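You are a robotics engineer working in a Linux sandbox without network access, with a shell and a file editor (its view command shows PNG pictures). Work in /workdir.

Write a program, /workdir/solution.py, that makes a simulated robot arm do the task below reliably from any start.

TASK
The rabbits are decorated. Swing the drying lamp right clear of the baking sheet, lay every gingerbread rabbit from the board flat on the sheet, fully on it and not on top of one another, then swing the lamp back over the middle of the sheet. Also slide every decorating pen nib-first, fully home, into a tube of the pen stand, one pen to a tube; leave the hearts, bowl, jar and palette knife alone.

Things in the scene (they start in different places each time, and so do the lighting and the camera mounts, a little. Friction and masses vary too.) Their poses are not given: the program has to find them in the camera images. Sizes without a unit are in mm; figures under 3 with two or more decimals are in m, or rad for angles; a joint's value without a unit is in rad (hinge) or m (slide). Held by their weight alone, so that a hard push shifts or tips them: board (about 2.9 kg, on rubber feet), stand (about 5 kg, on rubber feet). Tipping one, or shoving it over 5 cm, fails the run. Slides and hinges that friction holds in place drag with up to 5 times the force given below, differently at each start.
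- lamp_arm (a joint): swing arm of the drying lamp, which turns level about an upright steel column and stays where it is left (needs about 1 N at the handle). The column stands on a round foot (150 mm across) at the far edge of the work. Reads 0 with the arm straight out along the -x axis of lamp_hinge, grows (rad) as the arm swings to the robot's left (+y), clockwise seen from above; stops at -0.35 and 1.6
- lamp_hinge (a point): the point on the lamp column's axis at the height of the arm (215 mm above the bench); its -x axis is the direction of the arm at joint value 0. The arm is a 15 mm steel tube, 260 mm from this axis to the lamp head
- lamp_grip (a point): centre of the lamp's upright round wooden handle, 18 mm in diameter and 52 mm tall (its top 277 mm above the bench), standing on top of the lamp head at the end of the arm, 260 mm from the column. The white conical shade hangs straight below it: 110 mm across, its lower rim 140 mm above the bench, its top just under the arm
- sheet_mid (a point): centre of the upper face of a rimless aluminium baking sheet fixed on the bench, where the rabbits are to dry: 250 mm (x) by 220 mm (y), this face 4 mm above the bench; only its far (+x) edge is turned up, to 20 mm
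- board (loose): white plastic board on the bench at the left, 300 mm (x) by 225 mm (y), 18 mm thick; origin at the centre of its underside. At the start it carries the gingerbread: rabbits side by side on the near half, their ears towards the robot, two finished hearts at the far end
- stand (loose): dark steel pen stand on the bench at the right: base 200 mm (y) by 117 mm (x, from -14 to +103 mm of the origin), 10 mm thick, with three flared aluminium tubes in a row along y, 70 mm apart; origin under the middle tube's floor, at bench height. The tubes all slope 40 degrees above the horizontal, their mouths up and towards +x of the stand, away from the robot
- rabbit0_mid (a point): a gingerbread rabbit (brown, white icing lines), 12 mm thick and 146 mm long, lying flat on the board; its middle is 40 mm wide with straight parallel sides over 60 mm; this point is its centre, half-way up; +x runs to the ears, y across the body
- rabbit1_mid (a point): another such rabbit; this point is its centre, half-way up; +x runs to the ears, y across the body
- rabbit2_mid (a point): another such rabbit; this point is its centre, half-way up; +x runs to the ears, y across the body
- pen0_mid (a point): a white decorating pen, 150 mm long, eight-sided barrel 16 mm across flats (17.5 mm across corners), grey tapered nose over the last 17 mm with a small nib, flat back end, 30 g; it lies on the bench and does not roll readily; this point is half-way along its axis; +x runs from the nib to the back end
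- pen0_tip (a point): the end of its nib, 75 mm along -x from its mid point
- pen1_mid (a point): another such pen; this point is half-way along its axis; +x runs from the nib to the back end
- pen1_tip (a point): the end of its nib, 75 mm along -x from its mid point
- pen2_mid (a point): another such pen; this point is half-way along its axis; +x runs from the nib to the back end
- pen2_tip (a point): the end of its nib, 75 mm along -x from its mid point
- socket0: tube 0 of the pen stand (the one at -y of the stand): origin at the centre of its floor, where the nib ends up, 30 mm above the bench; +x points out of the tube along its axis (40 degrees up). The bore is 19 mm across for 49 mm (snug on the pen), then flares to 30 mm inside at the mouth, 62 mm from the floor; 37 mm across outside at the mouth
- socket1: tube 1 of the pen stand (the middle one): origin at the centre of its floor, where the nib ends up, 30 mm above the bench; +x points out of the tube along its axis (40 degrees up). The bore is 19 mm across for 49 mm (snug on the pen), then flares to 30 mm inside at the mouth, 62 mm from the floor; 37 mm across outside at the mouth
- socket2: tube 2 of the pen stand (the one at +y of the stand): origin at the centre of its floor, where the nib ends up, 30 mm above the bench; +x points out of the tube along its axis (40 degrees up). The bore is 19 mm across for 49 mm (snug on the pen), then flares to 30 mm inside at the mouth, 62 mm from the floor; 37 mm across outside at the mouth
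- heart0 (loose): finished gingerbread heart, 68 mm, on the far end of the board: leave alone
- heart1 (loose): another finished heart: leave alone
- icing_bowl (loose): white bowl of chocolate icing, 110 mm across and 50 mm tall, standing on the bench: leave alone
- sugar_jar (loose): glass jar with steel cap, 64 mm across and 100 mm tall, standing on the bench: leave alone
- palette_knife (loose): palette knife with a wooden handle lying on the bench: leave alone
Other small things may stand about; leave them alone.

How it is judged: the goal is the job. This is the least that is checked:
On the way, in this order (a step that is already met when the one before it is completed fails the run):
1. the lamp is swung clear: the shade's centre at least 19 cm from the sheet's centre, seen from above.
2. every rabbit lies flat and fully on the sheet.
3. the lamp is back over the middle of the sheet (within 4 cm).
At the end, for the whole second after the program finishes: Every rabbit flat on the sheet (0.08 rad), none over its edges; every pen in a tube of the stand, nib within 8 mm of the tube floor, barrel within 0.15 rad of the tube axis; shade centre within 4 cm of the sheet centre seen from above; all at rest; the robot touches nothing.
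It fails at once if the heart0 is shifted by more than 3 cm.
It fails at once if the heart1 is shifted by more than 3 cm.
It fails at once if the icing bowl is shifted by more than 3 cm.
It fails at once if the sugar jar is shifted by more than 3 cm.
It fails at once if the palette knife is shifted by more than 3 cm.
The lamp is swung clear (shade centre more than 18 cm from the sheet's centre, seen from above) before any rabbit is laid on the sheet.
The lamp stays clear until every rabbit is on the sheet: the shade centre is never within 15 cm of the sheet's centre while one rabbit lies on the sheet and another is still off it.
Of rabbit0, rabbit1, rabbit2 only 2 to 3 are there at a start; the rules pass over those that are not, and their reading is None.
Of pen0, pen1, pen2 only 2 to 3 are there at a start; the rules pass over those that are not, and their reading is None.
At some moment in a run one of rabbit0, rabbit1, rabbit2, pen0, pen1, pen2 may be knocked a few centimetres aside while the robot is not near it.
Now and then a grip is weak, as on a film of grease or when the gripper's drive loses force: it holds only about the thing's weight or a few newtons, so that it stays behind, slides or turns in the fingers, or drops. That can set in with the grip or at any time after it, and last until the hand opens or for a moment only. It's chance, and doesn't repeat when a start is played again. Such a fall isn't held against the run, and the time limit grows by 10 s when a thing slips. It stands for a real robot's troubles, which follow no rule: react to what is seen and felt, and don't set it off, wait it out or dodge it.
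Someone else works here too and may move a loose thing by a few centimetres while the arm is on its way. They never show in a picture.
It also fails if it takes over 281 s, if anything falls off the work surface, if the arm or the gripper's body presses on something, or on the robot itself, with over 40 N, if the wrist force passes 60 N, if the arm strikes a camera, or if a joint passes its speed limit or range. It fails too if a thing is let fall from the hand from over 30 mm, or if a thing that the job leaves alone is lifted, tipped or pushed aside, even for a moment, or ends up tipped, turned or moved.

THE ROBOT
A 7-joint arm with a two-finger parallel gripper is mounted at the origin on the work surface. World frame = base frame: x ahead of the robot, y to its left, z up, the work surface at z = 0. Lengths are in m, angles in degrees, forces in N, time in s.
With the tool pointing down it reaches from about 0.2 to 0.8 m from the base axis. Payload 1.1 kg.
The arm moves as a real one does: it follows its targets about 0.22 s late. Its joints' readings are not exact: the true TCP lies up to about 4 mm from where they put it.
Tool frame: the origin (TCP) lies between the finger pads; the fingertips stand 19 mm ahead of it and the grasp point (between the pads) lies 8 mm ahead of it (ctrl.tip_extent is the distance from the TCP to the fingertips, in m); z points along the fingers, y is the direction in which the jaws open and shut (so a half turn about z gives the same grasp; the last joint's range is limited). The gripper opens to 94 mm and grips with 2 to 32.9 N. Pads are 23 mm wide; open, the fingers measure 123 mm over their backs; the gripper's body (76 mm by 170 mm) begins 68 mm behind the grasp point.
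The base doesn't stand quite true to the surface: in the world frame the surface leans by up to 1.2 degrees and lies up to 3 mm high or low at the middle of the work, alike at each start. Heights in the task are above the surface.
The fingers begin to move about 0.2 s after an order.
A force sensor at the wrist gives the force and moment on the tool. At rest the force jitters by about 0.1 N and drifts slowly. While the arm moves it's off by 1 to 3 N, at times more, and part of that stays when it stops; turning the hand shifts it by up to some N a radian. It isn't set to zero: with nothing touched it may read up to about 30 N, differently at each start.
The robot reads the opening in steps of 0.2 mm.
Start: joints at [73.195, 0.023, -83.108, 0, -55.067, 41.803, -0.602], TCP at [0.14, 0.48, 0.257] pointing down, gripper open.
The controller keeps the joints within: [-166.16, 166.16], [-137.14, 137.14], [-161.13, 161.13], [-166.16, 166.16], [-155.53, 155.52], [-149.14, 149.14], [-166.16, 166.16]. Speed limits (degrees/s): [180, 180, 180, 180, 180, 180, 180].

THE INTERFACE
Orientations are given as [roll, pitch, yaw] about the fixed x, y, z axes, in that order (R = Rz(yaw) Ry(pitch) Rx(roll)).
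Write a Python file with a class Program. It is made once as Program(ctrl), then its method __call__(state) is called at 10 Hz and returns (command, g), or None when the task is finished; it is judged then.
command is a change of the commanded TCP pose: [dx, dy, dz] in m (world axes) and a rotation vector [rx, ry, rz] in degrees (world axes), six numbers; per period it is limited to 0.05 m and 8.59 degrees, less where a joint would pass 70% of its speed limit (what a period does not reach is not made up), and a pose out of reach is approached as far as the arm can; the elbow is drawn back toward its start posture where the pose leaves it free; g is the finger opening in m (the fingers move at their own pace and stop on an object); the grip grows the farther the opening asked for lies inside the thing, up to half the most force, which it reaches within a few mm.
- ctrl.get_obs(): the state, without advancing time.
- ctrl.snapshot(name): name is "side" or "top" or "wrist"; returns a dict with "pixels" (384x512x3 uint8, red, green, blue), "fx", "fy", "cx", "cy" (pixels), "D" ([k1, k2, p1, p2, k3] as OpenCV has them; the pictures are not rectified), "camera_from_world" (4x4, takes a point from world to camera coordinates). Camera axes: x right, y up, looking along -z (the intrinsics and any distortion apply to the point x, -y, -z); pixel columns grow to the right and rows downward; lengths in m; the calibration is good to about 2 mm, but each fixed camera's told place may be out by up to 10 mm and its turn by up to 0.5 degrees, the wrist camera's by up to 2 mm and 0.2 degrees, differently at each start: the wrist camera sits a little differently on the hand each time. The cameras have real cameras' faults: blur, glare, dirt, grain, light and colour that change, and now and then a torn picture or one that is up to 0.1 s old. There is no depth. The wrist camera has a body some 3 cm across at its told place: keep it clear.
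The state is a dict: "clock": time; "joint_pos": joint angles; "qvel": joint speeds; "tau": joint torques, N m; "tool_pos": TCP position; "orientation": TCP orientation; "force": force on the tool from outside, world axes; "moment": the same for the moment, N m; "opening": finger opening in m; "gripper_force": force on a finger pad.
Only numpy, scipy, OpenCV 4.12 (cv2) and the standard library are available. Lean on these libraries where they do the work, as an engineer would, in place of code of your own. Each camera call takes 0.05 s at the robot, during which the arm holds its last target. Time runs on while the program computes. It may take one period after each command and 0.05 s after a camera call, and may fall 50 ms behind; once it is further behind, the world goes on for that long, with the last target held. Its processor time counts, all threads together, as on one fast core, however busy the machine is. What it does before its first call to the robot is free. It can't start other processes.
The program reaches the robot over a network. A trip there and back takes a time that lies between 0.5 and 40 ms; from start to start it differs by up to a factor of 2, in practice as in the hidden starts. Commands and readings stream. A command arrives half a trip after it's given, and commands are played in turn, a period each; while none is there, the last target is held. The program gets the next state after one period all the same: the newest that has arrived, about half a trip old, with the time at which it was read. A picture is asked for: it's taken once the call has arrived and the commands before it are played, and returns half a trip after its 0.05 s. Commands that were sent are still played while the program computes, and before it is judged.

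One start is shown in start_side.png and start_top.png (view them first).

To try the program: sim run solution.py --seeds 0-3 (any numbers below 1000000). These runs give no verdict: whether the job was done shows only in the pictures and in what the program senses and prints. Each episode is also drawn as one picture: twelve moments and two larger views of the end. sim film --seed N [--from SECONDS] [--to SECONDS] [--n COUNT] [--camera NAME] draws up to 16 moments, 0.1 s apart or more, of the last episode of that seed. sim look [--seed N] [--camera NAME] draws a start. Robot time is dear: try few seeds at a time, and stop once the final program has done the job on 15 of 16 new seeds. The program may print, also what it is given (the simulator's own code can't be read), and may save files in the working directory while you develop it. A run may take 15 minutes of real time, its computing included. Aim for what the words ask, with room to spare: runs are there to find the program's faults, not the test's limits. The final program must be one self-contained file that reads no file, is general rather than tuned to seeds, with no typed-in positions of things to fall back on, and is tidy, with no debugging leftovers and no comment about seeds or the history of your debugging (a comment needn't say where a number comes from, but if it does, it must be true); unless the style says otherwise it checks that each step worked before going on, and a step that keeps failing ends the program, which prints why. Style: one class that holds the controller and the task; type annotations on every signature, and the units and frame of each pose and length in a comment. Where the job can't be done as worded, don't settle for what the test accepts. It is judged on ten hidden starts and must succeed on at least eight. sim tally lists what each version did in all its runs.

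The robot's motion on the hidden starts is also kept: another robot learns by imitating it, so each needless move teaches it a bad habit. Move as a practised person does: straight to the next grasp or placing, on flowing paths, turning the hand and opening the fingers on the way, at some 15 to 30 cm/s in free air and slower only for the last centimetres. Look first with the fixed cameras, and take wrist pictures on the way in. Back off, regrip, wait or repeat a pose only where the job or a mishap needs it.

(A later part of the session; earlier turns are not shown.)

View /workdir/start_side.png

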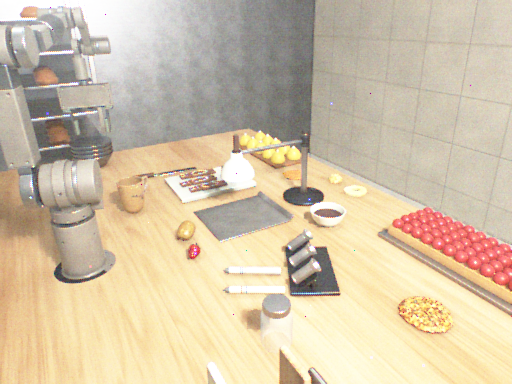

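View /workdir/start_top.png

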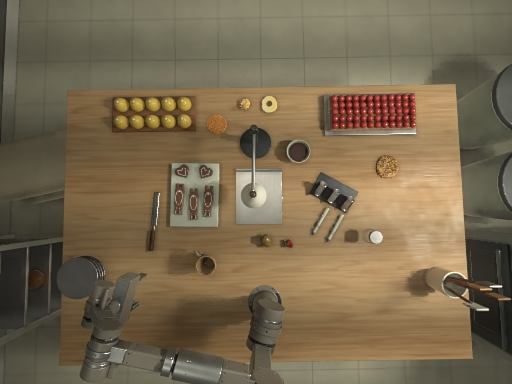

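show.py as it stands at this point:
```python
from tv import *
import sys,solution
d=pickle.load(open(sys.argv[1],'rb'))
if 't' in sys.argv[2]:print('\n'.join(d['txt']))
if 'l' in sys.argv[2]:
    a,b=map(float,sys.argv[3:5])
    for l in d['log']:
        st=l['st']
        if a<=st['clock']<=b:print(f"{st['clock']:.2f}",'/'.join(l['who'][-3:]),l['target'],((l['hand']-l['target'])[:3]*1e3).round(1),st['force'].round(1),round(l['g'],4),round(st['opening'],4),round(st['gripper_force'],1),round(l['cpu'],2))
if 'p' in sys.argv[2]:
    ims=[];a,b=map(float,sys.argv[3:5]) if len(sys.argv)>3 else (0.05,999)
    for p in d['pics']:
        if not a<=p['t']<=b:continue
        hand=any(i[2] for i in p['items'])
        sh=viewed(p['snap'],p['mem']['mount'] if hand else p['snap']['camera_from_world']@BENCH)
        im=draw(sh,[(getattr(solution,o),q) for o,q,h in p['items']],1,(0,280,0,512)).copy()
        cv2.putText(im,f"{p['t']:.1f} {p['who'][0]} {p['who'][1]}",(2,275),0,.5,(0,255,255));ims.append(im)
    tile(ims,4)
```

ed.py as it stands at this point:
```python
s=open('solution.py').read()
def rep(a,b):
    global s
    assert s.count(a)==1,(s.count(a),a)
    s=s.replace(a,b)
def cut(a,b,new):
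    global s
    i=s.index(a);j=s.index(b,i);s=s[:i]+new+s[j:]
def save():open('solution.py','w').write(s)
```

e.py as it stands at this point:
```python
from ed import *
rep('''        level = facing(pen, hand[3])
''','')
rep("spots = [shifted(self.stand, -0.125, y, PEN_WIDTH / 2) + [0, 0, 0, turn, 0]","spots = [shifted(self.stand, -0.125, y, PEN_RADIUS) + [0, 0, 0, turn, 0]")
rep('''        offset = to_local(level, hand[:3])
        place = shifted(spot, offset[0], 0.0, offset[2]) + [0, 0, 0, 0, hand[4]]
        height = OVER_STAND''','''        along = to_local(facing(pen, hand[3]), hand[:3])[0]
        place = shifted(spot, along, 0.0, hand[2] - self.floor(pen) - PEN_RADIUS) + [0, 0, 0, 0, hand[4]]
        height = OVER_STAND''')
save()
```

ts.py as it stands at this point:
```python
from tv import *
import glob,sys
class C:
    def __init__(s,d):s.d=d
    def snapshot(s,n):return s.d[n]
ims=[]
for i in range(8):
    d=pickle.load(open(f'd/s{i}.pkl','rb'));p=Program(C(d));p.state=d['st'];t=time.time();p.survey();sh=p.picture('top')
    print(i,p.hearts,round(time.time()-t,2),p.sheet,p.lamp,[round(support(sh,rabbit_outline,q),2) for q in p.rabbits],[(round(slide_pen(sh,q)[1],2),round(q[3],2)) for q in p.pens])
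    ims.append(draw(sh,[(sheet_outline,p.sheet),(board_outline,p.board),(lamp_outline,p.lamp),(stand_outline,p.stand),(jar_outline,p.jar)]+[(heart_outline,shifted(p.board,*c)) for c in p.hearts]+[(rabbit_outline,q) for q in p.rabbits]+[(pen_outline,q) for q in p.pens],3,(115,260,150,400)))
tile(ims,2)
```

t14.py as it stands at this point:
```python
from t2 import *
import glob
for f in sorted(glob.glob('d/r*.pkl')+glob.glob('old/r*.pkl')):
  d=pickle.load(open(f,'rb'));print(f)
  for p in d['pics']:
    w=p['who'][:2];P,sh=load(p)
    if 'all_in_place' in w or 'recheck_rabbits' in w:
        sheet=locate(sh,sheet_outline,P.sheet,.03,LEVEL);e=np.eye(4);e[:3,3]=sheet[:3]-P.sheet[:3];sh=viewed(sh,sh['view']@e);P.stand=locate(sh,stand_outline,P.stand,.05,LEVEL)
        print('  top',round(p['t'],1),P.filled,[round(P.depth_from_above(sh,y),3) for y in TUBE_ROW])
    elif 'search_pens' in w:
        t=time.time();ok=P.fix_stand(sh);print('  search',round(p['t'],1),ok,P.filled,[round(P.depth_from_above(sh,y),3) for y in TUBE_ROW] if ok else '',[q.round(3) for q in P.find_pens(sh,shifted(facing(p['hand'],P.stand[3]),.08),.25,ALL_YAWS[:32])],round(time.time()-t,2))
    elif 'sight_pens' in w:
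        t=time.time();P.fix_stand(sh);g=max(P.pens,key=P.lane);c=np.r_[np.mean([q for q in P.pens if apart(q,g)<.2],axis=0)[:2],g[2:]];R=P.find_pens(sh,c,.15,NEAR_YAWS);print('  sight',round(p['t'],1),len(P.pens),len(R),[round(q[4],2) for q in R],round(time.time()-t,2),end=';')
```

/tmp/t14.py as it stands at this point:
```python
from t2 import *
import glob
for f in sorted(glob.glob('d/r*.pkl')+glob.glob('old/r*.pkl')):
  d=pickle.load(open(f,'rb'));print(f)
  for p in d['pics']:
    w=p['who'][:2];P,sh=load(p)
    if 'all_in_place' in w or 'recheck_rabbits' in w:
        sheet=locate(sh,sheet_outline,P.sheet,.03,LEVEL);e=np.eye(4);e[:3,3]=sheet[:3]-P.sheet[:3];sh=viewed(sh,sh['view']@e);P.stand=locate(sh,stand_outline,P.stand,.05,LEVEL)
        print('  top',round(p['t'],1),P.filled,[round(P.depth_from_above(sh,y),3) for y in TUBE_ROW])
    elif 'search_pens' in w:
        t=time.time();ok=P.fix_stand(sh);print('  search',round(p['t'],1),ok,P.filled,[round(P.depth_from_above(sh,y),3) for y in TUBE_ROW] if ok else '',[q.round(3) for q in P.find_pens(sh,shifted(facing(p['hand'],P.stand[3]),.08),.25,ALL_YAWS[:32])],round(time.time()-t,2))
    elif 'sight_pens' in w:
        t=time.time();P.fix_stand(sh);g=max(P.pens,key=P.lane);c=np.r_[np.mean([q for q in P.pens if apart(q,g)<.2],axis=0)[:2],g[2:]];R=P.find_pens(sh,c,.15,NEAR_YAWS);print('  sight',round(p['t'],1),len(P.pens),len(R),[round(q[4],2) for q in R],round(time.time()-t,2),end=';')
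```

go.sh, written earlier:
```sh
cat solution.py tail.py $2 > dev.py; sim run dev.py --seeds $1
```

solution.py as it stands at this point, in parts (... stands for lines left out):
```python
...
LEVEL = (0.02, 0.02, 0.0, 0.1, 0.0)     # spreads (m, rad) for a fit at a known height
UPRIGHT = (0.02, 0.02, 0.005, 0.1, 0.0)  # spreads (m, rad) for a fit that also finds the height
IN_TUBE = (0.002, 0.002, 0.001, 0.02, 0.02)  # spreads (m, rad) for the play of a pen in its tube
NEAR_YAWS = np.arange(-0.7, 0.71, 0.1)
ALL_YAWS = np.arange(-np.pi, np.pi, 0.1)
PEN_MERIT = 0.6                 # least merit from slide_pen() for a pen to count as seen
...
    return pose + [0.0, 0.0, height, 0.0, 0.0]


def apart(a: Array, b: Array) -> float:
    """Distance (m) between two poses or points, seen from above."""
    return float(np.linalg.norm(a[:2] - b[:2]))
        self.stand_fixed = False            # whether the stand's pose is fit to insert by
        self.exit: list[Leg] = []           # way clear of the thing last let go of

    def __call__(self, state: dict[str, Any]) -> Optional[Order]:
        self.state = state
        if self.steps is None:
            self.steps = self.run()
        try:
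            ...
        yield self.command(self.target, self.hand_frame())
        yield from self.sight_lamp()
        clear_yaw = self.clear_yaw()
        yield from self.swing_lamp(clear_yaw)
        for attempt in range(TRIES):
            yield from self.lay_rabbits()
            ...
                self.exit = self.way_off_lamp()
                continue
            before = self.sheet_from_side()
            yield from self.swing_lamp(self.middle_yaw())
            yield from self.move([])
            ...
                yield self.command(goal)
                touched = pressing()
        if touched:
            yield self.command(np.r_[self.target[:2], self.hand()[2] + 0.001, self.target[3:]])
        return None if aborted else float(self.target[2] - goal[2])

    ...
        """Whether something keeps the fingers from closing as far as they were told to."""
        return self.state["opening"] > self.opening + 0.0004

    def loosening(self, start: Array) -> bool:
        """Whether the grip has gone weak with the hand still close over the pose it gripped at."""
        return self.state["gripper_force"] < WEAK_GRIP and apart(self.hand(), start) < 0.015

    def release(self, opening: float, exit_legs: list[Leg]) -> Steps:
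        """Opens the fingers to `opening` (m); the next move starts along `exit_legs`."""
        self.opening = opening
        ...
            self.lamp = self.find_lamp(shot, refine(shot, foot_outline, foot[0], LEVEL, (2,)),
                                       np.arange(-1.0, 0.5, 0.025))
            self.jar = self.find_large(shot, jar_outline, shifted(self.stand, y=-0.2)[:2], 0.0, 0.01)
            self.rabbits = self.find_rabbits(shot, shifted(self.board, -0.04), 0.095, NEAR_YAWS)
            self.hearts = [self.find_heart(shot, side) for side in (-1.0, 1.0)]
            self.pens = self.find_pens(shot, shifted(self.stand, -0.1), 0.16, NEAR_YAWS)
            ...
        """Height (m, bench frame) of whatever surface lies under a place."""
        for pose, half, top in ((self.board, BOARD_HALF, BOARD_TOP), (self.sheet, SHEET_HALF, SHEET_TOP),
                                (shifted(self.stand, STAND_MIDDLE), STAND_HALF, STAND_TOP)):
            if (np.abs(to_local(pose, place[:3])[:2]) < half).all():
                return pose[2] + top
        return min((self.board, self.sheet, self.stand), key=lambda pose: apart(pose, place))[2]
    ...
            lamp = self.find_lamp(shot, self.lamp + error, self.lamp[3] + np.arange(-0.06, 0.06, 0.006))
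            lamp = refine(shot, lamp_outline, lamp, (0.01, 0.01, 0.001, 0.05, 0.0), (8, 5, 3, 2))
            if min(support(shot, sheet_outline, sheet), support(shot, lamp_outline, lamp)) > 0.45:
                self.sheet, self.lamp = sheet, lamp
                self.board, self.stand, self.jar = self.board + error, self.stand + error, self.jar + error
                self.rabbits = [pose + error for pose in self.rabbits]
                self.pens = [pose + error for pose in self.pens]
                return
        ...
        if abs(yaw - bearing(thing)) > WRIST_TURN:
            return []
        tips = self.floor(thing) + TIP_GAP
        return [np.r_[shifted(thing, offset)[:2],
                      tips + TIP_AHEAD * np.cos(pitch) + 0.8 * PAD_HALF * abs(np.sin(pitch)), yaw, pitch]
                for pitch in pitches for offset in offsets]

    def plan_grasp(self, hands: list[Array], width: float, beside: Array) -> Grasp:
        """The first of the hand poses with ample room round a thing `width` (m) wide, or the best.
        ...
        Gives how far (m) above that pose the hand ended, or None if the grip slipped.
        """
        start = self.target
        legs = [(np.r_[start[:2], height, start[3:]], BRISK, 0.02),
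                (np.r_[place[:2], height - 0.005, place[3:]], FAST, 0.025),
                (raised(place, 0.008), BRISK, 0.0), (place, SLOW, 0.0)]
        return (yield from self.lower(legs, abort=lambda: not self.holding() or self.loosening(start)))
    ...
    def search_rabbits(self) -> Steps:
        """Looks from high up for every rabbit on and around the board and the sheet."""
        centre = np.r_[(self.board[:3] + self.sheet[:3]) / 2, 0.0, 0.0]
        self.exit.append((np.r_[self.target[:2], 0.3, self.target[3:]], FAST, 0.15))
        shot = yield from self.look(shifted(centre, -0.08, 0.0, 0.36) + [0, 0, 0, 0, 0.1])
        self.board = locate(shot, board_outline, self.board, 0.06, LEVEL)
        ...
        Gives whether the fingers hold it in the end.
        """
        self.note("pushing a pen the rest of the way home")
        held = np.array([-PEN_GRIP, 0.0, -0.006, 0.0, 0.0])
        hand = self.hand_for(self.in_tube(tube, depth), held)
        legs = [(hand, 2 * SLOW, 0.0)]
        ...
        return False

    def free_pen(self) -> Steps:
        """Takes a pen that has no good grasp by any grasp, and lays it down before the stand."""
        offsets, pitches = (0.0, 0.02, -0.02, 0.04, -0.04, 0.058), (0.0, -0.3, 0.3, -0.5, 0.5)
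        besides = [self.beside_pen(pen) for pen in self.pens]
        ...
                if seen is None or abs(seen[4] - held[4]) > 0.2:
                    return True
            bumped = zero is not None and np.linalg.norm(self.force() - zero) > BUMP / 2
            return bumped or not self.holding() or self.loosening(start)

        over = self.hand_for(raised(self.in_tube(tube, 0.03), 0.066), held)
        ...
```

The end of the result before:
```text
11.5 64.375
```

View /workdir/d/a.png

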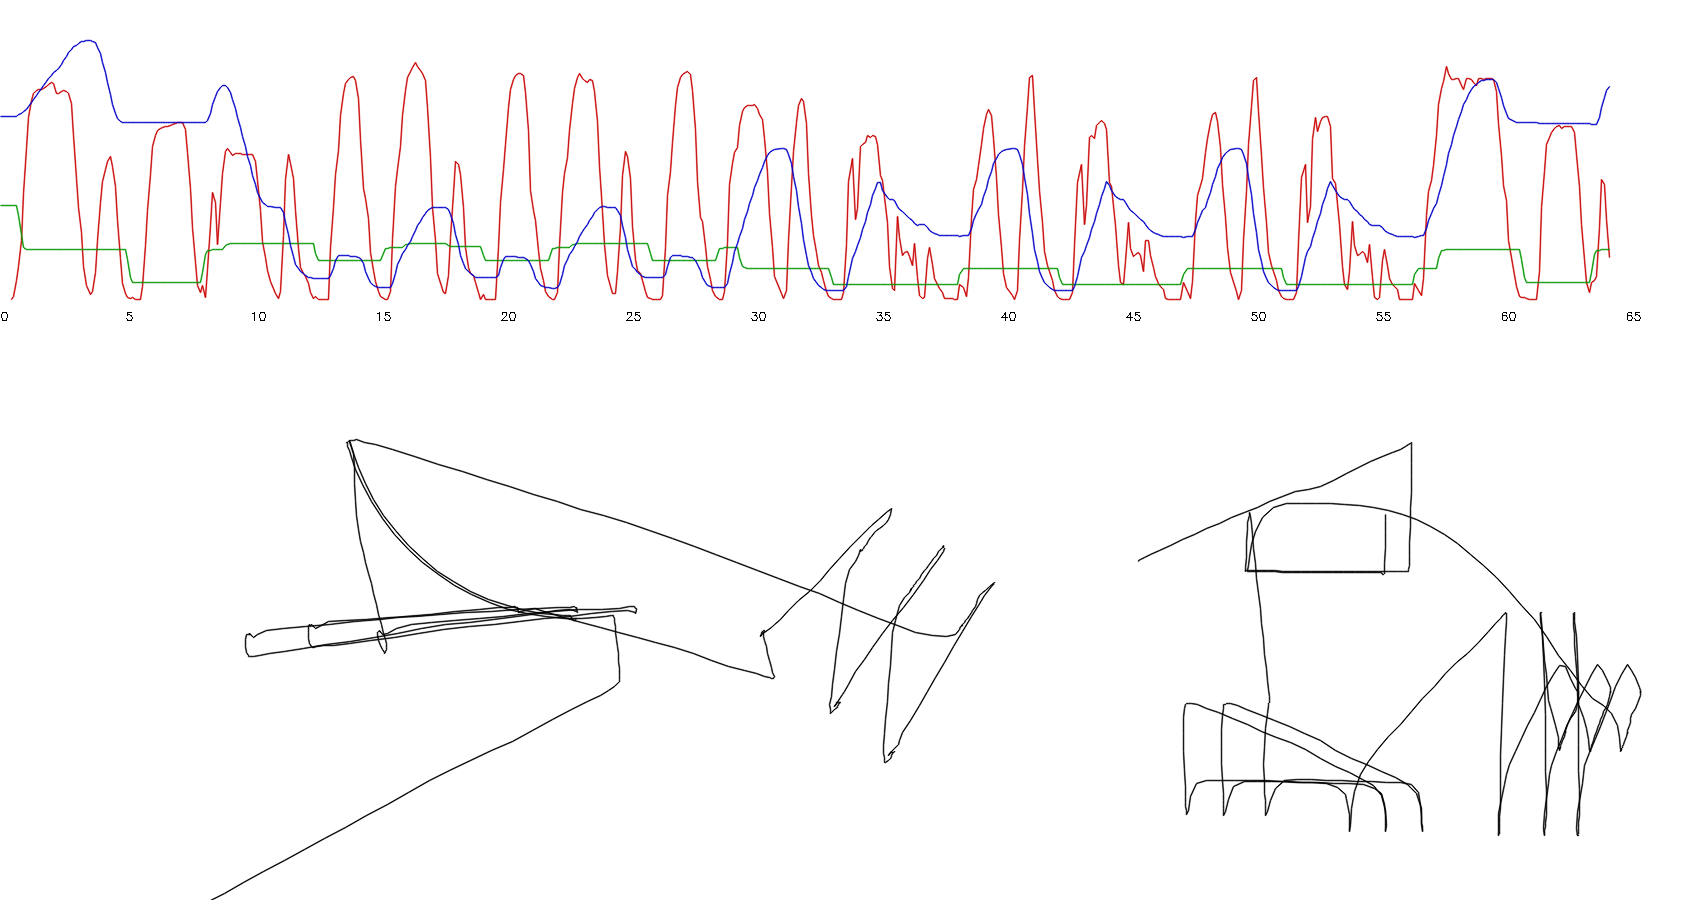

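```bash
cd /workdir && awk 'length>100{print FILENAME": "FNR": "length": "$0}' solution.py; python3 - <<'E'
import ast,re
s=open('solution.py').read();t=ast.parse(s)
names=set()
for n in t.body:
    if isinstance(n,ast.Assign):
        for x in ast.walk(n.targets[0]):
            if isinstance(x,ast.Name):names.add(x.id)
for n in ast.walk(t):
    if isinstance(n,ast.FunctionDef):
        names.add(n.name)
        if n.returns is None or any(a.annotation is None and a.arg!='self' for a in n.args.args):print('ann',n.name)
        if not ast.get_docstring(n):print('doc',n.name)
print([n for n in names if len(re.findall(r'\b'+n+r'\b',s))<2])
E
cat > edge.py <<'E'

_P2 = Program
class Program(_P2):
    nc = 0; nt = 0; ns = 0; tick = 0; g = None
    def depth_close_by(s, t):
        r = super().depth_close_by(t); print('close', r); s.nc += 1
        return r + 0.012 if s.nc == 1 else r
    def depth_from_above(s, sh, t):
        r = super().depth_from_above(sh, t); print('above', t, r)
        if t == s.first and s.nt < 3: s.nt += 1; return r + 0.010
        return r
    def leave_pen(s, t):
        s.first = getattr(s, 'first', t); return (yield from super().leave_pen(t))
    def __call__(s, st):
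        r = super().__call__(st)
        if r is None: return r
        if s._log[-1]['who'][-2:] == ['swing_lamp', 'move']: s.tick += 1
        if s.tick > 6 and s.g is None: s.g = 'on'; print('INJECT lamp')
        if s.g == 'on' and s.opening > 0.03: s.g = 'off'
        return (r[0], 0.094) if s.g == 'on' else r
E
sh go.sh 15 edge.py
```

```text
solution.py: 204: 101:     """Rabbit and the inside of its icing oval; origin at its centre, half-way up, +x to the ears."""
solution.py: 297: 101:     """Points (m, bench frame) -> pixels (column, row); far outside the picture when out of sight."""
solution.py: 346: 102:     plan = cv2.GaussianBlur(sample(shot["log"] @ pieces[0, 6:].astype(np.float32), pixels), (0, 0), 1)
solution.py: 406: 102:         fraction = np.clip((after - before) / np.maximum(4 * top - 2 * (before + after), 1e-6), -1, 1)
solution.py: 434: 102:     lanes = np.outer([-0.013, -0.003, 0, 0.003, 0.013], side) + np.outer([0, 1, 1, 1, 0], top) * 0.008
solution.py: 449: 101:         return (at(cover, PEN_HALF) - at(cover, PEN_NECK) + at(rises, PEN_NECK) + at(falls, PEN_HALF)
solution.py: 532: 103:     points = np.vstack([to_local(raised(hand, lift), obstacles) for lift in (0.0, 0.025, 0.05, 0.075)])
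solution.py: 684: 101:         """Closes the fingers by `squeeze` (m) on a thing `width` (m) wide; gives if they hold it."""
solution.py: 726: 101:             foot = search(shot, foot_outline, shifted(self.sheet, LAMP_ARM), 0.1, np.zeros(1), 0.004)
solution.py: 729: 101:             self.jar = self.find_large(shot, jar_outline, shifted(self.stand, y=-0.2)[:2], 0.0, 0.01)
solution.py: 754: 103:         """Centre (m, board's frame) of the heart in the board's far left (+1) or right (-1) corner."""
solution.py: 756: 105:         return to_local(self.board, search(shot, heart_outline, corner, 0.03, np.zeros(1), 0.003)[0][:3])
solution.py: 760: 105:         for pose, half, top in ((self.board, BOARD_HALF, BOARD_TOP), (self.sheet, SHEET_HALF, SHEET_TOP),
solution.py: 799: 102:         """A level pen's pose, moved along its line of sight and tilted to lie on what is under it."""
solution.py: 804: 101:         return np.r_[along_sight(shot, pen, middles[best] + PEN_RADIUS)[:4], np.arctan(slopes[best])]
solution.py: 808: 104:         mouth, end = (along_sight(shot, shifted(self.in_tube(tube, 0.0), x), self.stand[2] + PEN_RADIUS)
solution.py: 829: 101:             filled = [tube for tube in self.filled if self.depth_from_above(shot, tube) < HOME_DEPTH]
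solution.py: 832: 103:         self.note("a pen is not seen home in its tube" if rabbits_stay else "a rabbit is out of place")
solution.py: 872: 104:             lamp = self.find_lamp(shot, self.lamp + error, self.lamp[3] + np.arange(-0.06, 0.06, 0.006))
solution.py: 876: 107:                 self.board, self.stand, self.jar = self.board + error, self.stand + error, self.jar + error
solution.py: 883: 102:         """Rises from the bench, comes in over the lamp and puts the open fingers round its handle."""
solution.py: 886: 102:         midway = np.r_[(self.target[:2] + above[:2]) / 2, above[2], (self.target[3:] + above[3:]) / 2]
solution.py: 891: 104:         """Legs that take the open fingers up off the handle and, if it is swung out, past the shade."""
solution.py: 916: 104:             self.lamp = self.find_lamp(shot, self.lamp, self.middle_yaw() + np.arange(-1.7, 0.5, 0.008))
solution.py: 938: 105:                       tips + TIP_AHEAD * np.cos(pitch) + 0.8 * PAD_HALF * abs(np.sin(pitch)), yaw, pitch]
solution.py: 986: 103:         return (yield from self.lower(legs, abort=lambda: not self.holding() or self.loosening(start)))
solution.py: 989: 102:         """Lays what is still held back at the hand pose where it was grasped, by way of `height` (m).
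solution.py: 995: 107:             legs = [(np.r_[pose[:2], height, pose[3:]], FAST, 0.04) for pose in (self.target, hand)] + legs
solution.py: 1018: 105:     def drag_aside(self, things: list[Array], besides: list[Array], width: float, thick: float) -> Steps:
solution.py: 1039: 105:         yield from self.move([(raised(start, 0.06), FAST, 0.03), (raised(start, 0.02), BRISK, 0.0)], 0.0)
solution.py: 1062: 102:         """Whether the poses are all the rabbits, on the sheet by `margin` (m) and none on another."""
solution.py: 1099: 107:         found = [pose for pose in self.find_rabbits(shot, facing(guess, guess[3] - np.pi), 0.16, NEAR_YAWS)
solution.py: 1104: 107:         self.rabbits = (found + unseen(shot, self.rabbits, found))[:left] if 0 < len(found) <= left else []
solution.py: 1143: 108:         plans = [self.plan_grasp(self.grasps(facing(rabbit, 0.0), (0.0, -0.008, 0.008, -0.015), (0.0, 0.3)),
solution.py: 1144: 104:                                  RABBIT_WIDTH, beside) for rabbit, beside in zip(self.rabbits, besides)]
solution.py: 1181: 102:         """Pose of a pen on the axis of the tube at y = `tube`, its nib `depth` (m) from the floor."""
solution.py: 1187: 101:         """The hand pose that gives a pen its pose, if `held` is the pen's pose in the hand frame."""
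solution.py: 1196: 101:         return to_local(self.stand, pose[:3])[0] < -0.06 and abs(wrap(pose[3] - self.stand[3])) < 0.9
solution.py: 1217: 101:         stand = refine(shot, stand_and_tubes_outline, stand, (0.01, 0.01, 0.0005, 0.05, 0.0), (2, 2))
solution.py: 1274: 102:         lanes = [[(PEN_HALF + rim + depth, y, 0.0) for depth in depths] for y in (-0.002, 0.0, 0.002)]
solution.py: 1390: 101:             legs = [(shifted(hand, z=0.07), FAST, 0.02), (shifted(hand, z=0.025), BRISK, 0.0)] + legs
solution.py: 1403: 109:         plans = [self.plan_grasp(self.grasps(facing(pen, bearing(pen)), offsets, pitches), PEN_WIDTH, beside)
solution.py: 1421: 105:         place = shifted(spot, along, 0.0, hand[2] - self.floor(pen) - PEN_RADIUS) + [0, 0, 0, 0, hand[4]]
solution.py: 1454: 102:         """Slides the held pen home from `depth` (m), yielding to side forces; gives if it went in."""
doc at
doc total
doc __init__
doc __call__
doc misfit
doc pressing
doc room
doc mishap
['__init__', '__call__']
seed 15: ran (74.76 s, 0.87 s of it while the program computed)
  peaks (forces smoothed over 0.04 s; joint_speed as a share of its limit): {'wrist_N': 14.26, 'joint_speed': 0.43}; upsets: ['pen0 knocked at 35.3 s']
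  printed:
    INJECT lamp
    8.0 s: the lamp did not come all the way
    31.5 s: the grip on the pen slipped
    close 0.0033485599431190786
    37.5 s: pushing a pen the rest of the way home
    38.9 s: the pen is not seen home
    above 0.07 0.004000000000000021
    40.9 s: pushing a pen the rest of the way home
    above 0.07 0.004000000000000021
    45.9 s: pushing a pen the rest of the way home
    above 0.07 0.004000000000000021
    50.9 s: pushing a pen the rest of the way home
    above 0.07 0.004000000000000021
    above 0.0 inf
    above -0.07 inf
    close 0.0037040327403882163
    above 0.07 0.00300000000000002
    above 0.0 0.00300000000000002
    Done: 2 rabbits laid, 2 pens stowed.
    LOG d/r28391_24962.pkl
seed 15 drawn, picture: /workdir/pics/film_30_15.png
1 run
```

```bash
cd /workdir && python3 show.py d/r28391_24962.pkl l 37.3 39 | cut -c1-150;python3 show.py d/r28391_24962.pkl l 42.2 44 | cut -c1-150
```

```text
37.33 leave_pen/release/wait [ 0.5375 -0.2893  0.0918 -0.5742  0.6981] [-0.5  1.3  1.3] [ 3.9 -8.   4.9] 0.032 0.0159 16.5 0.0
37.42 leave_pen/leave_pen/wait [ 0.5375 -0.2893  0.0918 -0.5742  0.6981] [-0.5  1.3  1.2] [ 4.1 -7.7  4.7] 0.032 0.0159 16.5 0.0
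37.52 lower/lower/move [ 0.5392 -0.2901  0.0934 -0.5742  0.6981] [-3.9  2.5 -1.7] [-0.4 -3.8  4.1] 0.032 0.0241 0.0 0.02
37.71 lower/lower/move [ 0.5427 -0.2918  0.0965 -0.5742  0.6981] [-5.5  4.  -3.2] [-0.6 -3.6  3.6] 0.032 0.0318 0.0 0.0
37.81 lower/lower/move [ 0.5463 -0.2935  0.0997 -0.5742  0.6981] [-8.2  5.5 -6.2] [-1.  -3.6  3.5] 0.032 0.032 0.0 0.0
37.91 lower/lower/move [ 0.548  -0.2944  0.1013 -0.5742  0.6981] [-8.3  5.8 -6.9] [-0.8 -3.1  3.6] 0.032 0.032 0.0 0.0
38.01 push_home/lower/lower [ 0.548  -0.2944  0.1013 -0.5742  0.6981] [-5.3  4.8 -4.6] [-0.6 -4.   3.3] 0.032 0.032 0.0 0.0
38.11 push_home/lower/lower [ 0.548  -0.2944  0.1013 -0.5742  0.6981] [-2.1  3.6 -1.9] [-1.  -3.6  3.9] 0.032 0.032 0.0 0.0
38.21 push_home/grip/wait [ 0.548  -0.2944  0.1013 -0.5742  0.6981] [-0.1  2.8 -0.3] [-0.5 -3.5  3.8] 0.004 0.032 0.0 0.0
38.31 push_home/grip/wait [ 0.548  -0.2944  0.1013 -0.5742  0.6981] [0.7 2.6 0.3] [-0.9 -3.5  3.5] 0.004 0.032 0.0 0.0
38.41 push_home/grip/wait [ 0.548  -0.2944  0.1013 -0.5742  0.6981] [0.8 2.2 0.6] [-1.  -3.8  3.3] 0.004 0.032 0.0 0.0
38.51 push_home/grip/wait [ 0.548  -0.2944  0.1013 -0.5742  0.6981] [0.4 1.3 0.7] [-0.9 -3.4  3.5] 0.004 0.0237 0.0 0.0
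38.61 push_home/grip/wait [ 0.548  -0.2944  0.1013 -0.5742  0.6981] [0.3 0.7 0.9] [-4.3 -2.1  7.6] 0.004 0.0109 13.5 0.0
38.71 push_home/release/wait [ 0.548  -0.2944  0.1013 -0.5742  0.6981] [0.1 0.4 1. ] [-4.5 -1.6  7.2] 0.032 0.0105 13.4 0.0
38.81 push_home/release/wait [ 0.548  -0.2944  0.1013 -0.5742  0.6981] [0.1 0.3 1. ] [-4.3 -1.5  7.1] 0.032 0.0105 13.4 0.0
38.91 search_pens/look/move [ 0.5462 -0.2932  0.1038 -0.5742  0.6981] [ 1.9 -0.8 -1.5] [-4.3 -1.3  7. ] 0.032 0.0105 13.4 0.0
42.29 lower/lower/move [ 0.5322 -0.283   0.1219 -0.5744  0.6981] [-33.2   5.   57.2] [-1.  -3.4  2. ] 0.032 0.032 0.0 0.0
42.39 lower/lower/move [ 0.536  -0.2854  0.1166 -0.5744  0.6981] [-27.    6.6  44.3] [-0.6 -4.2  2.9] 0.032 0.032 0.0 0.0
42.49 lower/lower/move [ 0.5392 -0.2875  0.1121 -0.5744  0.6981] [-21.    6.1  32.4] [-1.  -4.5  3.4] 0.032 0.032 0.0 0.0
42.59 lower/lower/move [ 0.5424 -0.2896  0.1075 -0.5744  0.6981] [-17.1   5.1  24.3] [-0.3 -2.9  2.8] 0.032 0.032 0.0 0.0
42.69 lower/lower/move [ 0.5456 -0.2916  0.103  -0.5744  0.6981] [-16.4   5.4  18.1] [-0.8 -2.9  3.4] 0.032 0.032 0.0 0.0
42.79 lower/lower/move [ 0.5474 -0.2928  0.1004 -0.5744  0.6981] [-15.    5.2  12.1] [-1.3 -3.3  2.7] 0.032 0.032 0.0 0.0
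42.89 push_home/lower/lower [ 0.5474 -0.2928  0.1004 -0.5744  0.6981] [-9.6  3.8  7.8] [ 0.  -3.6  3. ] 0.032 0.032 0.0 0.0
42.99 push_home/lower/lower [ 0.5474 -0.2928  0.1004 -0.5744  0.6981] [-4.9  2.3  4.7] [-0.5 -3.3  3.3] 0.032 0.032 0.0 0.0
43.09 push_home/grip/wait [ 0.5474 -0.2928  0.1004 -0.5744  0.6981] [-2.3  1.4  2.2] [-0.9 -3.9  3.2] 0.004 0.032 0.0 0.0
43.19 push_home/grip/wait [ 0.5474 -0.2928  0.1004 -0.5744  0.6981] [-1.   0.9  1.2] [-0.8 -3.6  3.2] 0.004 0.032 0.0 0.0
43.29 push_home/grip/wait [ 0.5474 -0.2928  0.1004 -0.5744  0.6981] [-0.3  0.7  1.1] [-0.9 -3.6  3.6] 0.004 0.032 0.0 0.0
43.39 push_home/grip/wait [ 0.5474 -0.2928  0.1004 -0.5744  0.6981] [0.  0.5 1.2] [-1.1 -3.6  3.6] 0.004 0.0237 0.0 0.0
43.49 push_home/grip/wait [ 0.5474 -0.2928  0.1004 -0.5744  0.6981] [0.2 0.3 1.3] [-4.8 -3.1  6.8] 0.004 0.0107 13.3 0.0
43.59 push_home/release/wait [ 0.5474 -0.2928  0.1004 -0.5744  0.6981] [0.1 0.2 1.4] [-5.2 -2.9  6.9] 0.032 0.0105 13.3 0.0
43.69 push_home/release/wait [ 0.5474 -0.2928  0.1004 -0.5744  0.6981] [0.1 0.2 1.4] [-5.1 -2.9  6.9] 0.032 0.0105 13.3 0.0
43.79 search_pens/look/move [ 0.5456 -0.2917  0.1029 -0.5744  0.6981] [ 1.9 -0.9 -1.2] [-5.4 -2.7  6.7] 0.032 0.0105 13.3 0.0
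43.89 search_pens/look/move [ 0.5403 -0.2882  0.1106 -0.5744  0.6981] [ 8.  -4.5 -8.4] [-0.7 -3.3  3.8] 0.032 0.0187 0.0 0.0
43.99 search_pens/look/move [ 0.5318 -0.2833  0.1233 -0.5744  0.6941] [ 16.7  -9.4 -21.1] [-0.9 -3.3  3.3] 0.032 0.0301 0.0 0.0
```

```bash
cd /workdir && cat > e.py <<'E'
from ed import *
rep("held = np.array([-PEN_GRIP, 0.0, -0.006, 0.0, 0.0])","held = np.array([-PEN_GRIP, 0.0, 0.0, 0.0, 0.0])    # a deep grasp, as the pen sags")
rep('"""Rabbit and the inside of its icing oval; origin at its centre, half-way up, +x to the ears."""','"""Rabbit and the inside of its icing oval; origin at its centre, +x to the ears."""')
rep("-> pixels (column, row); far outside the picture when out of sight.","-> pixels (column, row), far off the picture if out of sight.")
rep('''    plan = cv2.GaussianBlur(sample(shot["log"] @ pieces[0, 6:].astype(np.float32), pixels), (0, 0), 1)
    slope = np.dstack(np.gradient(plan)) * visible(shot, pixels)[..., None]
''','''    plan = sample(shot["log"] @ pieces[0, 6:].astype(np.float32), pixels)
    slope = np.dstack(np.gradient(cv2.GaussianBlur(plan, (0, 0), 1)))
    slope *= visible(shot, pixels)[..., None]
''')
rep('''        fraction = np.clip((after - before) / np.maximum(4 * top - 2 * (before + after), 1e-6), -1, 1)
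''','''        bend = np.maximum(4 * top - 2 * (before + after), 1e-6)
        fraction = np.clip((after - before) / bend, -1, 1)
''')
rep('''    lanes = np.outer([-0.013, -0.003, 0, 0.003, 0.013], side) + np.outer([0, 1, 1, 1, 0], top) * 0.008
''','''    lanes = (np.outer([-0.013, -0.003, 0, 0.003, 0.013], side)
             + np.outer([0, 1, 1, 1, 0], PEN_RADIUS * top))
''')
rep('''        return (at(cover, PEN_HALF) - at(cover, PEN_NECK) + at(rises, PEN_NECK) + at(falls, PEN_HALF)
                + 0.3''','''        return (at(cover, PEN_HALF) - at(cover, PEN_NECK) + at(rises, PEN_NECK)
                + at(falls, PEN_HALF) + 0.3''')
rep('''    points = np.vstack([to_local(raised(hand, lift), obstacles) for lift in (0.0, 0.025, 0.05, 0.075)])
''','''    lifts = np.linspace(0.0, 0.075, 4)
    points = np.vstack([to_local(raised(hand, lift), obstacles) for lift in lifts])
''')
rep("`width` (m) wide; gives if they hold it.","`width` (m) wide; gives if held.")
cut("            foot = search(shot, foot_outline","            self.rabbits = self.find_rabbits(shot, shifted(self.board","""            beyond = shifted(self.sheet, LAMP_ARM)
            foot = search(shot, foot_outline, beyond, 0.1, NO_YAW, 0.004)[0]
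            self.lamp = self.find_lamp(shot, refine(shot, foot_outline, foot, LEVEL, (2,)),
                                       np.arange(-1.0, 0.5, 0.025))
            right = shifted(self.stand, y=-0.2)
            self.jar = self.find_large(shot, jar_outline, right[:2], 0.0, 0.01)
""")
rep("NEAR_YAWS = ","NO_YAW = np.zeros(1)\nNEAR_YAWS = ")
cut('''        """Centre (m, board's frame) of the heart''','''            if (np.abs(to_local(pose, place''','''        """Centre (m, board's frame) of the heart at the board's far left (+1) or right (-1)."""
        corner = shifted(self.board, *((BOARD_HALF - 0.05) * (1.0, side)), BOARD_TOP + RABBIT_THICK)
        return to_local(self.board, search(shot, heart_outline, corner, 0.03, NO_YAW, 0.003)[0][:3])

    def floor(self, place: Array) -> float:
        """Height (m, bench frame) of whatever surface lies under a place."""
        for pose, half, top in ((self.board, BOARD_HALF, BOARD_TOP),
                                (self.sheet, SHEET_HALF, SHEET_TOP),
                                (shifted(self.stand, STAND_MIDDLE), STAND_HALF, STAND_TOP)):
''')
rep("A level pen's pose, moved along its line of sight and tilted to lie on what is under it.","A level pen's pose, moved along its line of sight and tilted to lie on what is below.")
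rep('''        return np.r_[along_sight(shot, pen, middles[best] + PEN_RADIUS)[:4], np.arctan(slopes[best])]
''','''        level = along_sight(shot, pen, middles[best] + PEN_RADIUS)
        return np.r_[level[:4], np.arctan(slopes[best])]
''')
rep('''        mouth, end = (along_sight(shot, shifted(self.in_tube(tube, 0.0), x), self.stand[2] + PEN_RADIUS)
''','''        pen, height = self.in_tube(tube, 0.0), self.stand[2] + PEN_RADIUS
        mouth, end = (along_sight(shot, shifted(pen, x), height)
''')
rep("filled = [tube for tube in self.filled if self.depth_from_above(shot, tube) < HOME_DEPTH]","filled = [y for y in self.filled if self.depth_from_above(shot, y) < HOME_DEPTH]")
rep('"a pen is not seen home in its tube" if rabbits_stay','"a pen is not seen home" if rabbits_stay')
rep('''            lamp = self.find_lamp(shot, self.lamp + error, self.lamp[3] + np.arange(-0.06, 0.06, 0.006))
''','''            yaws = self.lamp[3] + np.arange(-0.06, 0.06, 0.006)
            lamp = self.find_lamp(shot, self.lamp + error, yaws)
''')
rep('''                self.sheet, self.lamp = sheet, lamp
                self.board, self.stand, self.jar = self.board + error, self.stand + error, self.jar + error
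''','''                self.sheet, self.lamp, self.board = sheet, lamp, self.board + error
                self.stand, self.jar = self.stand + error, self.jar + error
''')
rep("Rises from the bench, comes in over the lamp and puts the open fingers round its handle.","Rises, comes in over the lamp and puts the open fingers round its handle.")
rep('''        midway = np.r_[(self.target[:2] + above[:2]) / 2, above[2], (self.target[3:] + above[3:]) / 2]
''','''        midway = at_height((self.target + above) / 2, above[2])
''')
rep('''def apart(''','''def at_height(pose: Array, height: float) -> Array:
    """The pose moved up or down to `height` (m, bench frame)."""
    return np.r_[pose[:2], height, pose[3:]]


def apart(''')
rep("np.r_[self.target[:2], self.hand()[2] + 0.001, self.target[3:]]","at_height(self.target, self.hand()[2] + 0.001)")
rep("np.r_[start[:2], height, start[3:]]","at_height(start, height)")
rep("np.r_[place[:2], height - 0.005, place[3:]]","at_height(place, height - 0.005)")
rep("np.r_[pose[:2], height, pose[3:]], FAST, 0.04","at_height(pose, height), FAST, 0.04")
rep("np.r_[self.target[:2], 0.3, self.target[3:]]","at_height(self.target, 0.3)")
rep("Legs that take the open fingers up off the handle and, if it is swung out, past the shade.","Legs that lift the open fingers off the handle and, if swung out, past the shade.")
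rep('''            self.lamp = self.find_lamp(shot, self.lamp, self.middle_yaw() + np.arange(-1.7, 0.5, 0.008))
''','''            yaws = self.middle_yaw() + np.arange(-1.7, 0.5, 0.008)
            self.lamp = self.find_lamp(shot, self.lamp, yaws)
''')
rep('''        return [np.r_[shifted(thing, offset)[:2],
                      tips + TIP_AHEAD * np.cos(pitch) + 0.8 * PAD_HALF * abs(np.sin(pitch)), yaw, pitch]
                for pitch in pitches for offset in offsets]
''','''        heights = tips + TIP_AHEAD * np.cos(pitches) + 0.8 * PAD_HALF * np.abs(np.sin(pitches))
        return [np.r_[shifted(thing, offset)[:2], height, yaw, pitch]
                for pitch, height in zip(pitches, heights) for offset in offsets]
''')
rep("        return (yield from self.lower(legs, abort=lambda: not self.holding() or self.loosening(start)))","        return (yield from self.lower(legs, abort=lambda: self.slipping(start)))")
cut("    def loosening(","    def release(",'''    def slipping(self, start: Array) -> bool:
        """Whether the thing is gone, or the grip is weak while still close over its start pose."""
        weak = self.state["gripper_force"] < WEAK_GRIP and apart(self.hand(), start) < 0.015
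        return weak or not self.holding()

''')
rep("return bumped or not self.holding() or self.loosening(start)","return bumped or self.slipping(start)")
rep("Lays what is still held back at the hand pose where it was grasped, by way of `height` (m).","Lays what is still held back at the hand pose of its grasp, by way of `height` (m).")
rep("    def drag_aside(self, things: list[Array], besides: list[Array], width: float, thick: float) -> Steps:","    def drag_aside(self, things: list[Array], besides: list[Array], width: float,\n                   thick: float) -> Steps:")
rep("        yield from self.move([(raised(start, 0.06), FAST, 0.03), (raised(start, 0.02), BRISK, 0.0)], 0.0)","        legs = [(raised(start, 0.06), FAST, 0.03), (raised(start, 0.02), BRISK, 0.0)]\n        yield from self.move(legs, opening=0.0)")
rep("Whether the poses are all the rabbits, on the sheet by `margin` (m) and none on another.","Whether the poses are all the rabbits, on the sheet by `margin` (m), none on another.")
rep('''        found = [pose for pose in self.find_rabbits(shot, facing(guess, guess[3] - np.pi), 0.16, NEAR_YAWS)
                 if all(apart(pose, other) > 0.015 for other in self.laid)]
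''','''        seen = self.find_rabbits(shot, facing(guess, guess[3] - np.pi), 0.16, NEAR_YAWS)
        found = [pose for pose in seen if all(apart(pose, other) > 0.015 for other in self.laid)]
''')
rep('''        self.rabbits = (found + unseen(shot, self.rabbits, found))[:left] if 0 < len(found) <= left else []
''','''        known = found + unseen(shot, self.rabbits, found)
        self.rabbits = known[:left] if 0 < len(found) <= left else []
''')
rep('''        plans = [self.plan_grasp(self.grasps(facing(rabbit, 0.0), (0.0, -0.008, 0.008, -0.015), (0.0, 0.3)),
                                 RABBIT_WIDTH, beside) for rabbit, beside in zip(self.rabbits, besides)]
''','''        offsets, pitches = (0.0, -0.008, 0.008, -0.015), (0.0, 0.3)
        hands = [self.grasps(facing(rabbit, 0.0), offsets, pitches) for rabbit in self.rabbits]
        plans = [self.plan_grasp(h, RABBIT_WIDTH, beside) for h, beside in zip(hands, besides)]
''')
rep("Pose of a pen on the axis of the tube at y = `tube`, its nib `depth` (m) from the floor.","Pose of a pen on the axis of the tube at y = `tube` (m), `depth` (m) from home.")
rep("The hand pose that gives a pen its pose, if `held` is the pen's pose in the hand frame.","The hand pose that gives a pen its pose; `held` is the pen's pose in the hand frame.")
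rep('''        return to_local(self.stand, pose[:3])[0] < -0.06 and abs(wrap(pose[3] - self.stand[3])) < 0.9
''','''        aligned = abs(wrap(pose[3] - self.stand[3])) < 0.9
        return aligned and to_local(self.stand, pose[:3])[0] < -0.06
''')
rep('''        stand = refine(shot, stand_and_tubes_outline, stand, (0.01, 0.01, 0.0005, 0.05, 0.0), (2, 2))
''','''        spread = (0.01, 0.01, 0.0005, 0.05, 0.0)
        stand = refine(shot, stand_and_tubes_outline, stand, spread, (2, 2))
''')
rep("lanes = [[(PEN_HALF + rim + depth, y, 0.0) for depth in depths] for y in (-0.002, 0.0, 0.002)]","lanes = [[(PEN_HALF + rim + x, y, 0.0) for x in depths] for y in (-0.002, 0.0, 0.002)]")
rep("            legs = [(shifted(hand, z=0.07), FAST, 0.02), (shifted(hand, z=0.025), BRISK, 0.0)] + legs","            legs[:0] = [(shifted(hand, z=0.07), FAST, 0.02), (shifted(hand, z=0.025), BRISK, 0.0)]")
rep("            legs = [(at_height(pose, height), FAST, 0.04) for pose in (self.target, hand)] + legs","            legs[:0] = [(at_height(pose, height), FAST, 0.04) for pose in (self.target, hand)]")
rep('''        plans = [self.plan_grasp(self.grasps(facing(pen, bearing(pen)), offsets, pitches), PEN_WIDTH, beside)
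                 for pen, beside in zip(self.pens, besides)]
''','''        hands = [self.grasps(facing(pen, bearing(pen)), offsets, pitches) for pen in self.pens]
        plans = [self.plan_grasp(h, PEN_WIDTH, beside) for h, beside in zip(hands, besides)]
''')
rep('''        place = shifted(spot, along, 0.0, hand[2] - self.floor(pen) - PEN_RADIUS) + [0, 0, 0, 0, hand[4]]
''','''        above = hand[2] - self.floor(pen) - PEN_RADIUS
        place = shifted(spot, along, 0.0, above) + [0, 0, 0, 0, hand[4]]
''')
rep("Slides the held pen home from `depth` (m), yielding to side forces; gives if it went in.","Slides the held pen home from `depth` (m), yielding sideways; gives if it went in.")
rep('''    def __call__(self, state: dict[str, Any]) -> Optional[Order]:
''','''    def __call__(self, state: dict[str, Any]) -> Optional[Order]:
        """The next order, or None once the job is done or a step keeps failing."""
''')
rep("    \"\"\"Takes a pen that has no good grasp by any grasp, and lays it down before the stand.","    \"\"\"Takes a pen that offers no grasp fit to insert by, and lays it down before the stand.")
save()
E
python3 e.py; awk 'length>100{print FNR": "length": "$0}' solution.py; python3 ts.py | cut -c1-40 | tail -2; python3 t14.py | tail -2| cut -c1-200; sed -i 's/if s.tick > 6 and/if s.tick > 600 and/; s/s.nt < 3/s.nt < 3/' edge.py; sh go.sh 16 edge.py
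```

```text
6 [array([ 0.1029, -0.0594,  0.03  ]), a
7 [array([ 0.1089, -0.0593,  0.03  ]), a
old/r8704_21809.pkl
  sight 30.8 2 2 [np.float64(0.0), np.float64(0.0)] 0.31;  sight 50.6 2 2 [np.float64(0.0), np.float64(0.0)] 0.3;  sight 60.0 1 1 [np.float64(0.0)] 0.27;  top 67.3 [0.0, -0.07] [inf, 0.006, 0.007]
seed 16: ran (81.73 s, 1.03 s of it while the program computed)
  peaks (forces smoothed over 0.04 s; joint_speed as a share of its limit): {'wrist_N': 17.73, 'joint_speed': 0.5}
  printed:
    25.8 s: the grip on the rabbit slipped
    close 0.0025393828005550283
    39.1 s: pushing a pen the rest of the way home
    close 0.0017907909219977342
    close 0.002972849209793019
    close 0.00308566470725375
    above 0.07 0.002000000000000019
    above 0.0 0.002000000000000019
    above -0.07 -0.0009999999999999835
    above 0.07 0.002000000000000019
    above 0.0 0.0010000000000000182
    above -0.07 0.0010000000000000182
    64.0 s: a pen is not seen home
    above 0.07 0.004000000000000021
    68.0 s: pushing a pen the rest of the way home
    close 0.001499539742182736
    Done: 3 rabbits laid, 3 pens stowed.
    LOG d/r29987_25488.pkl
seed 16 drawn, picture: /workdir/pics/film_31_16.png
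1 run
```

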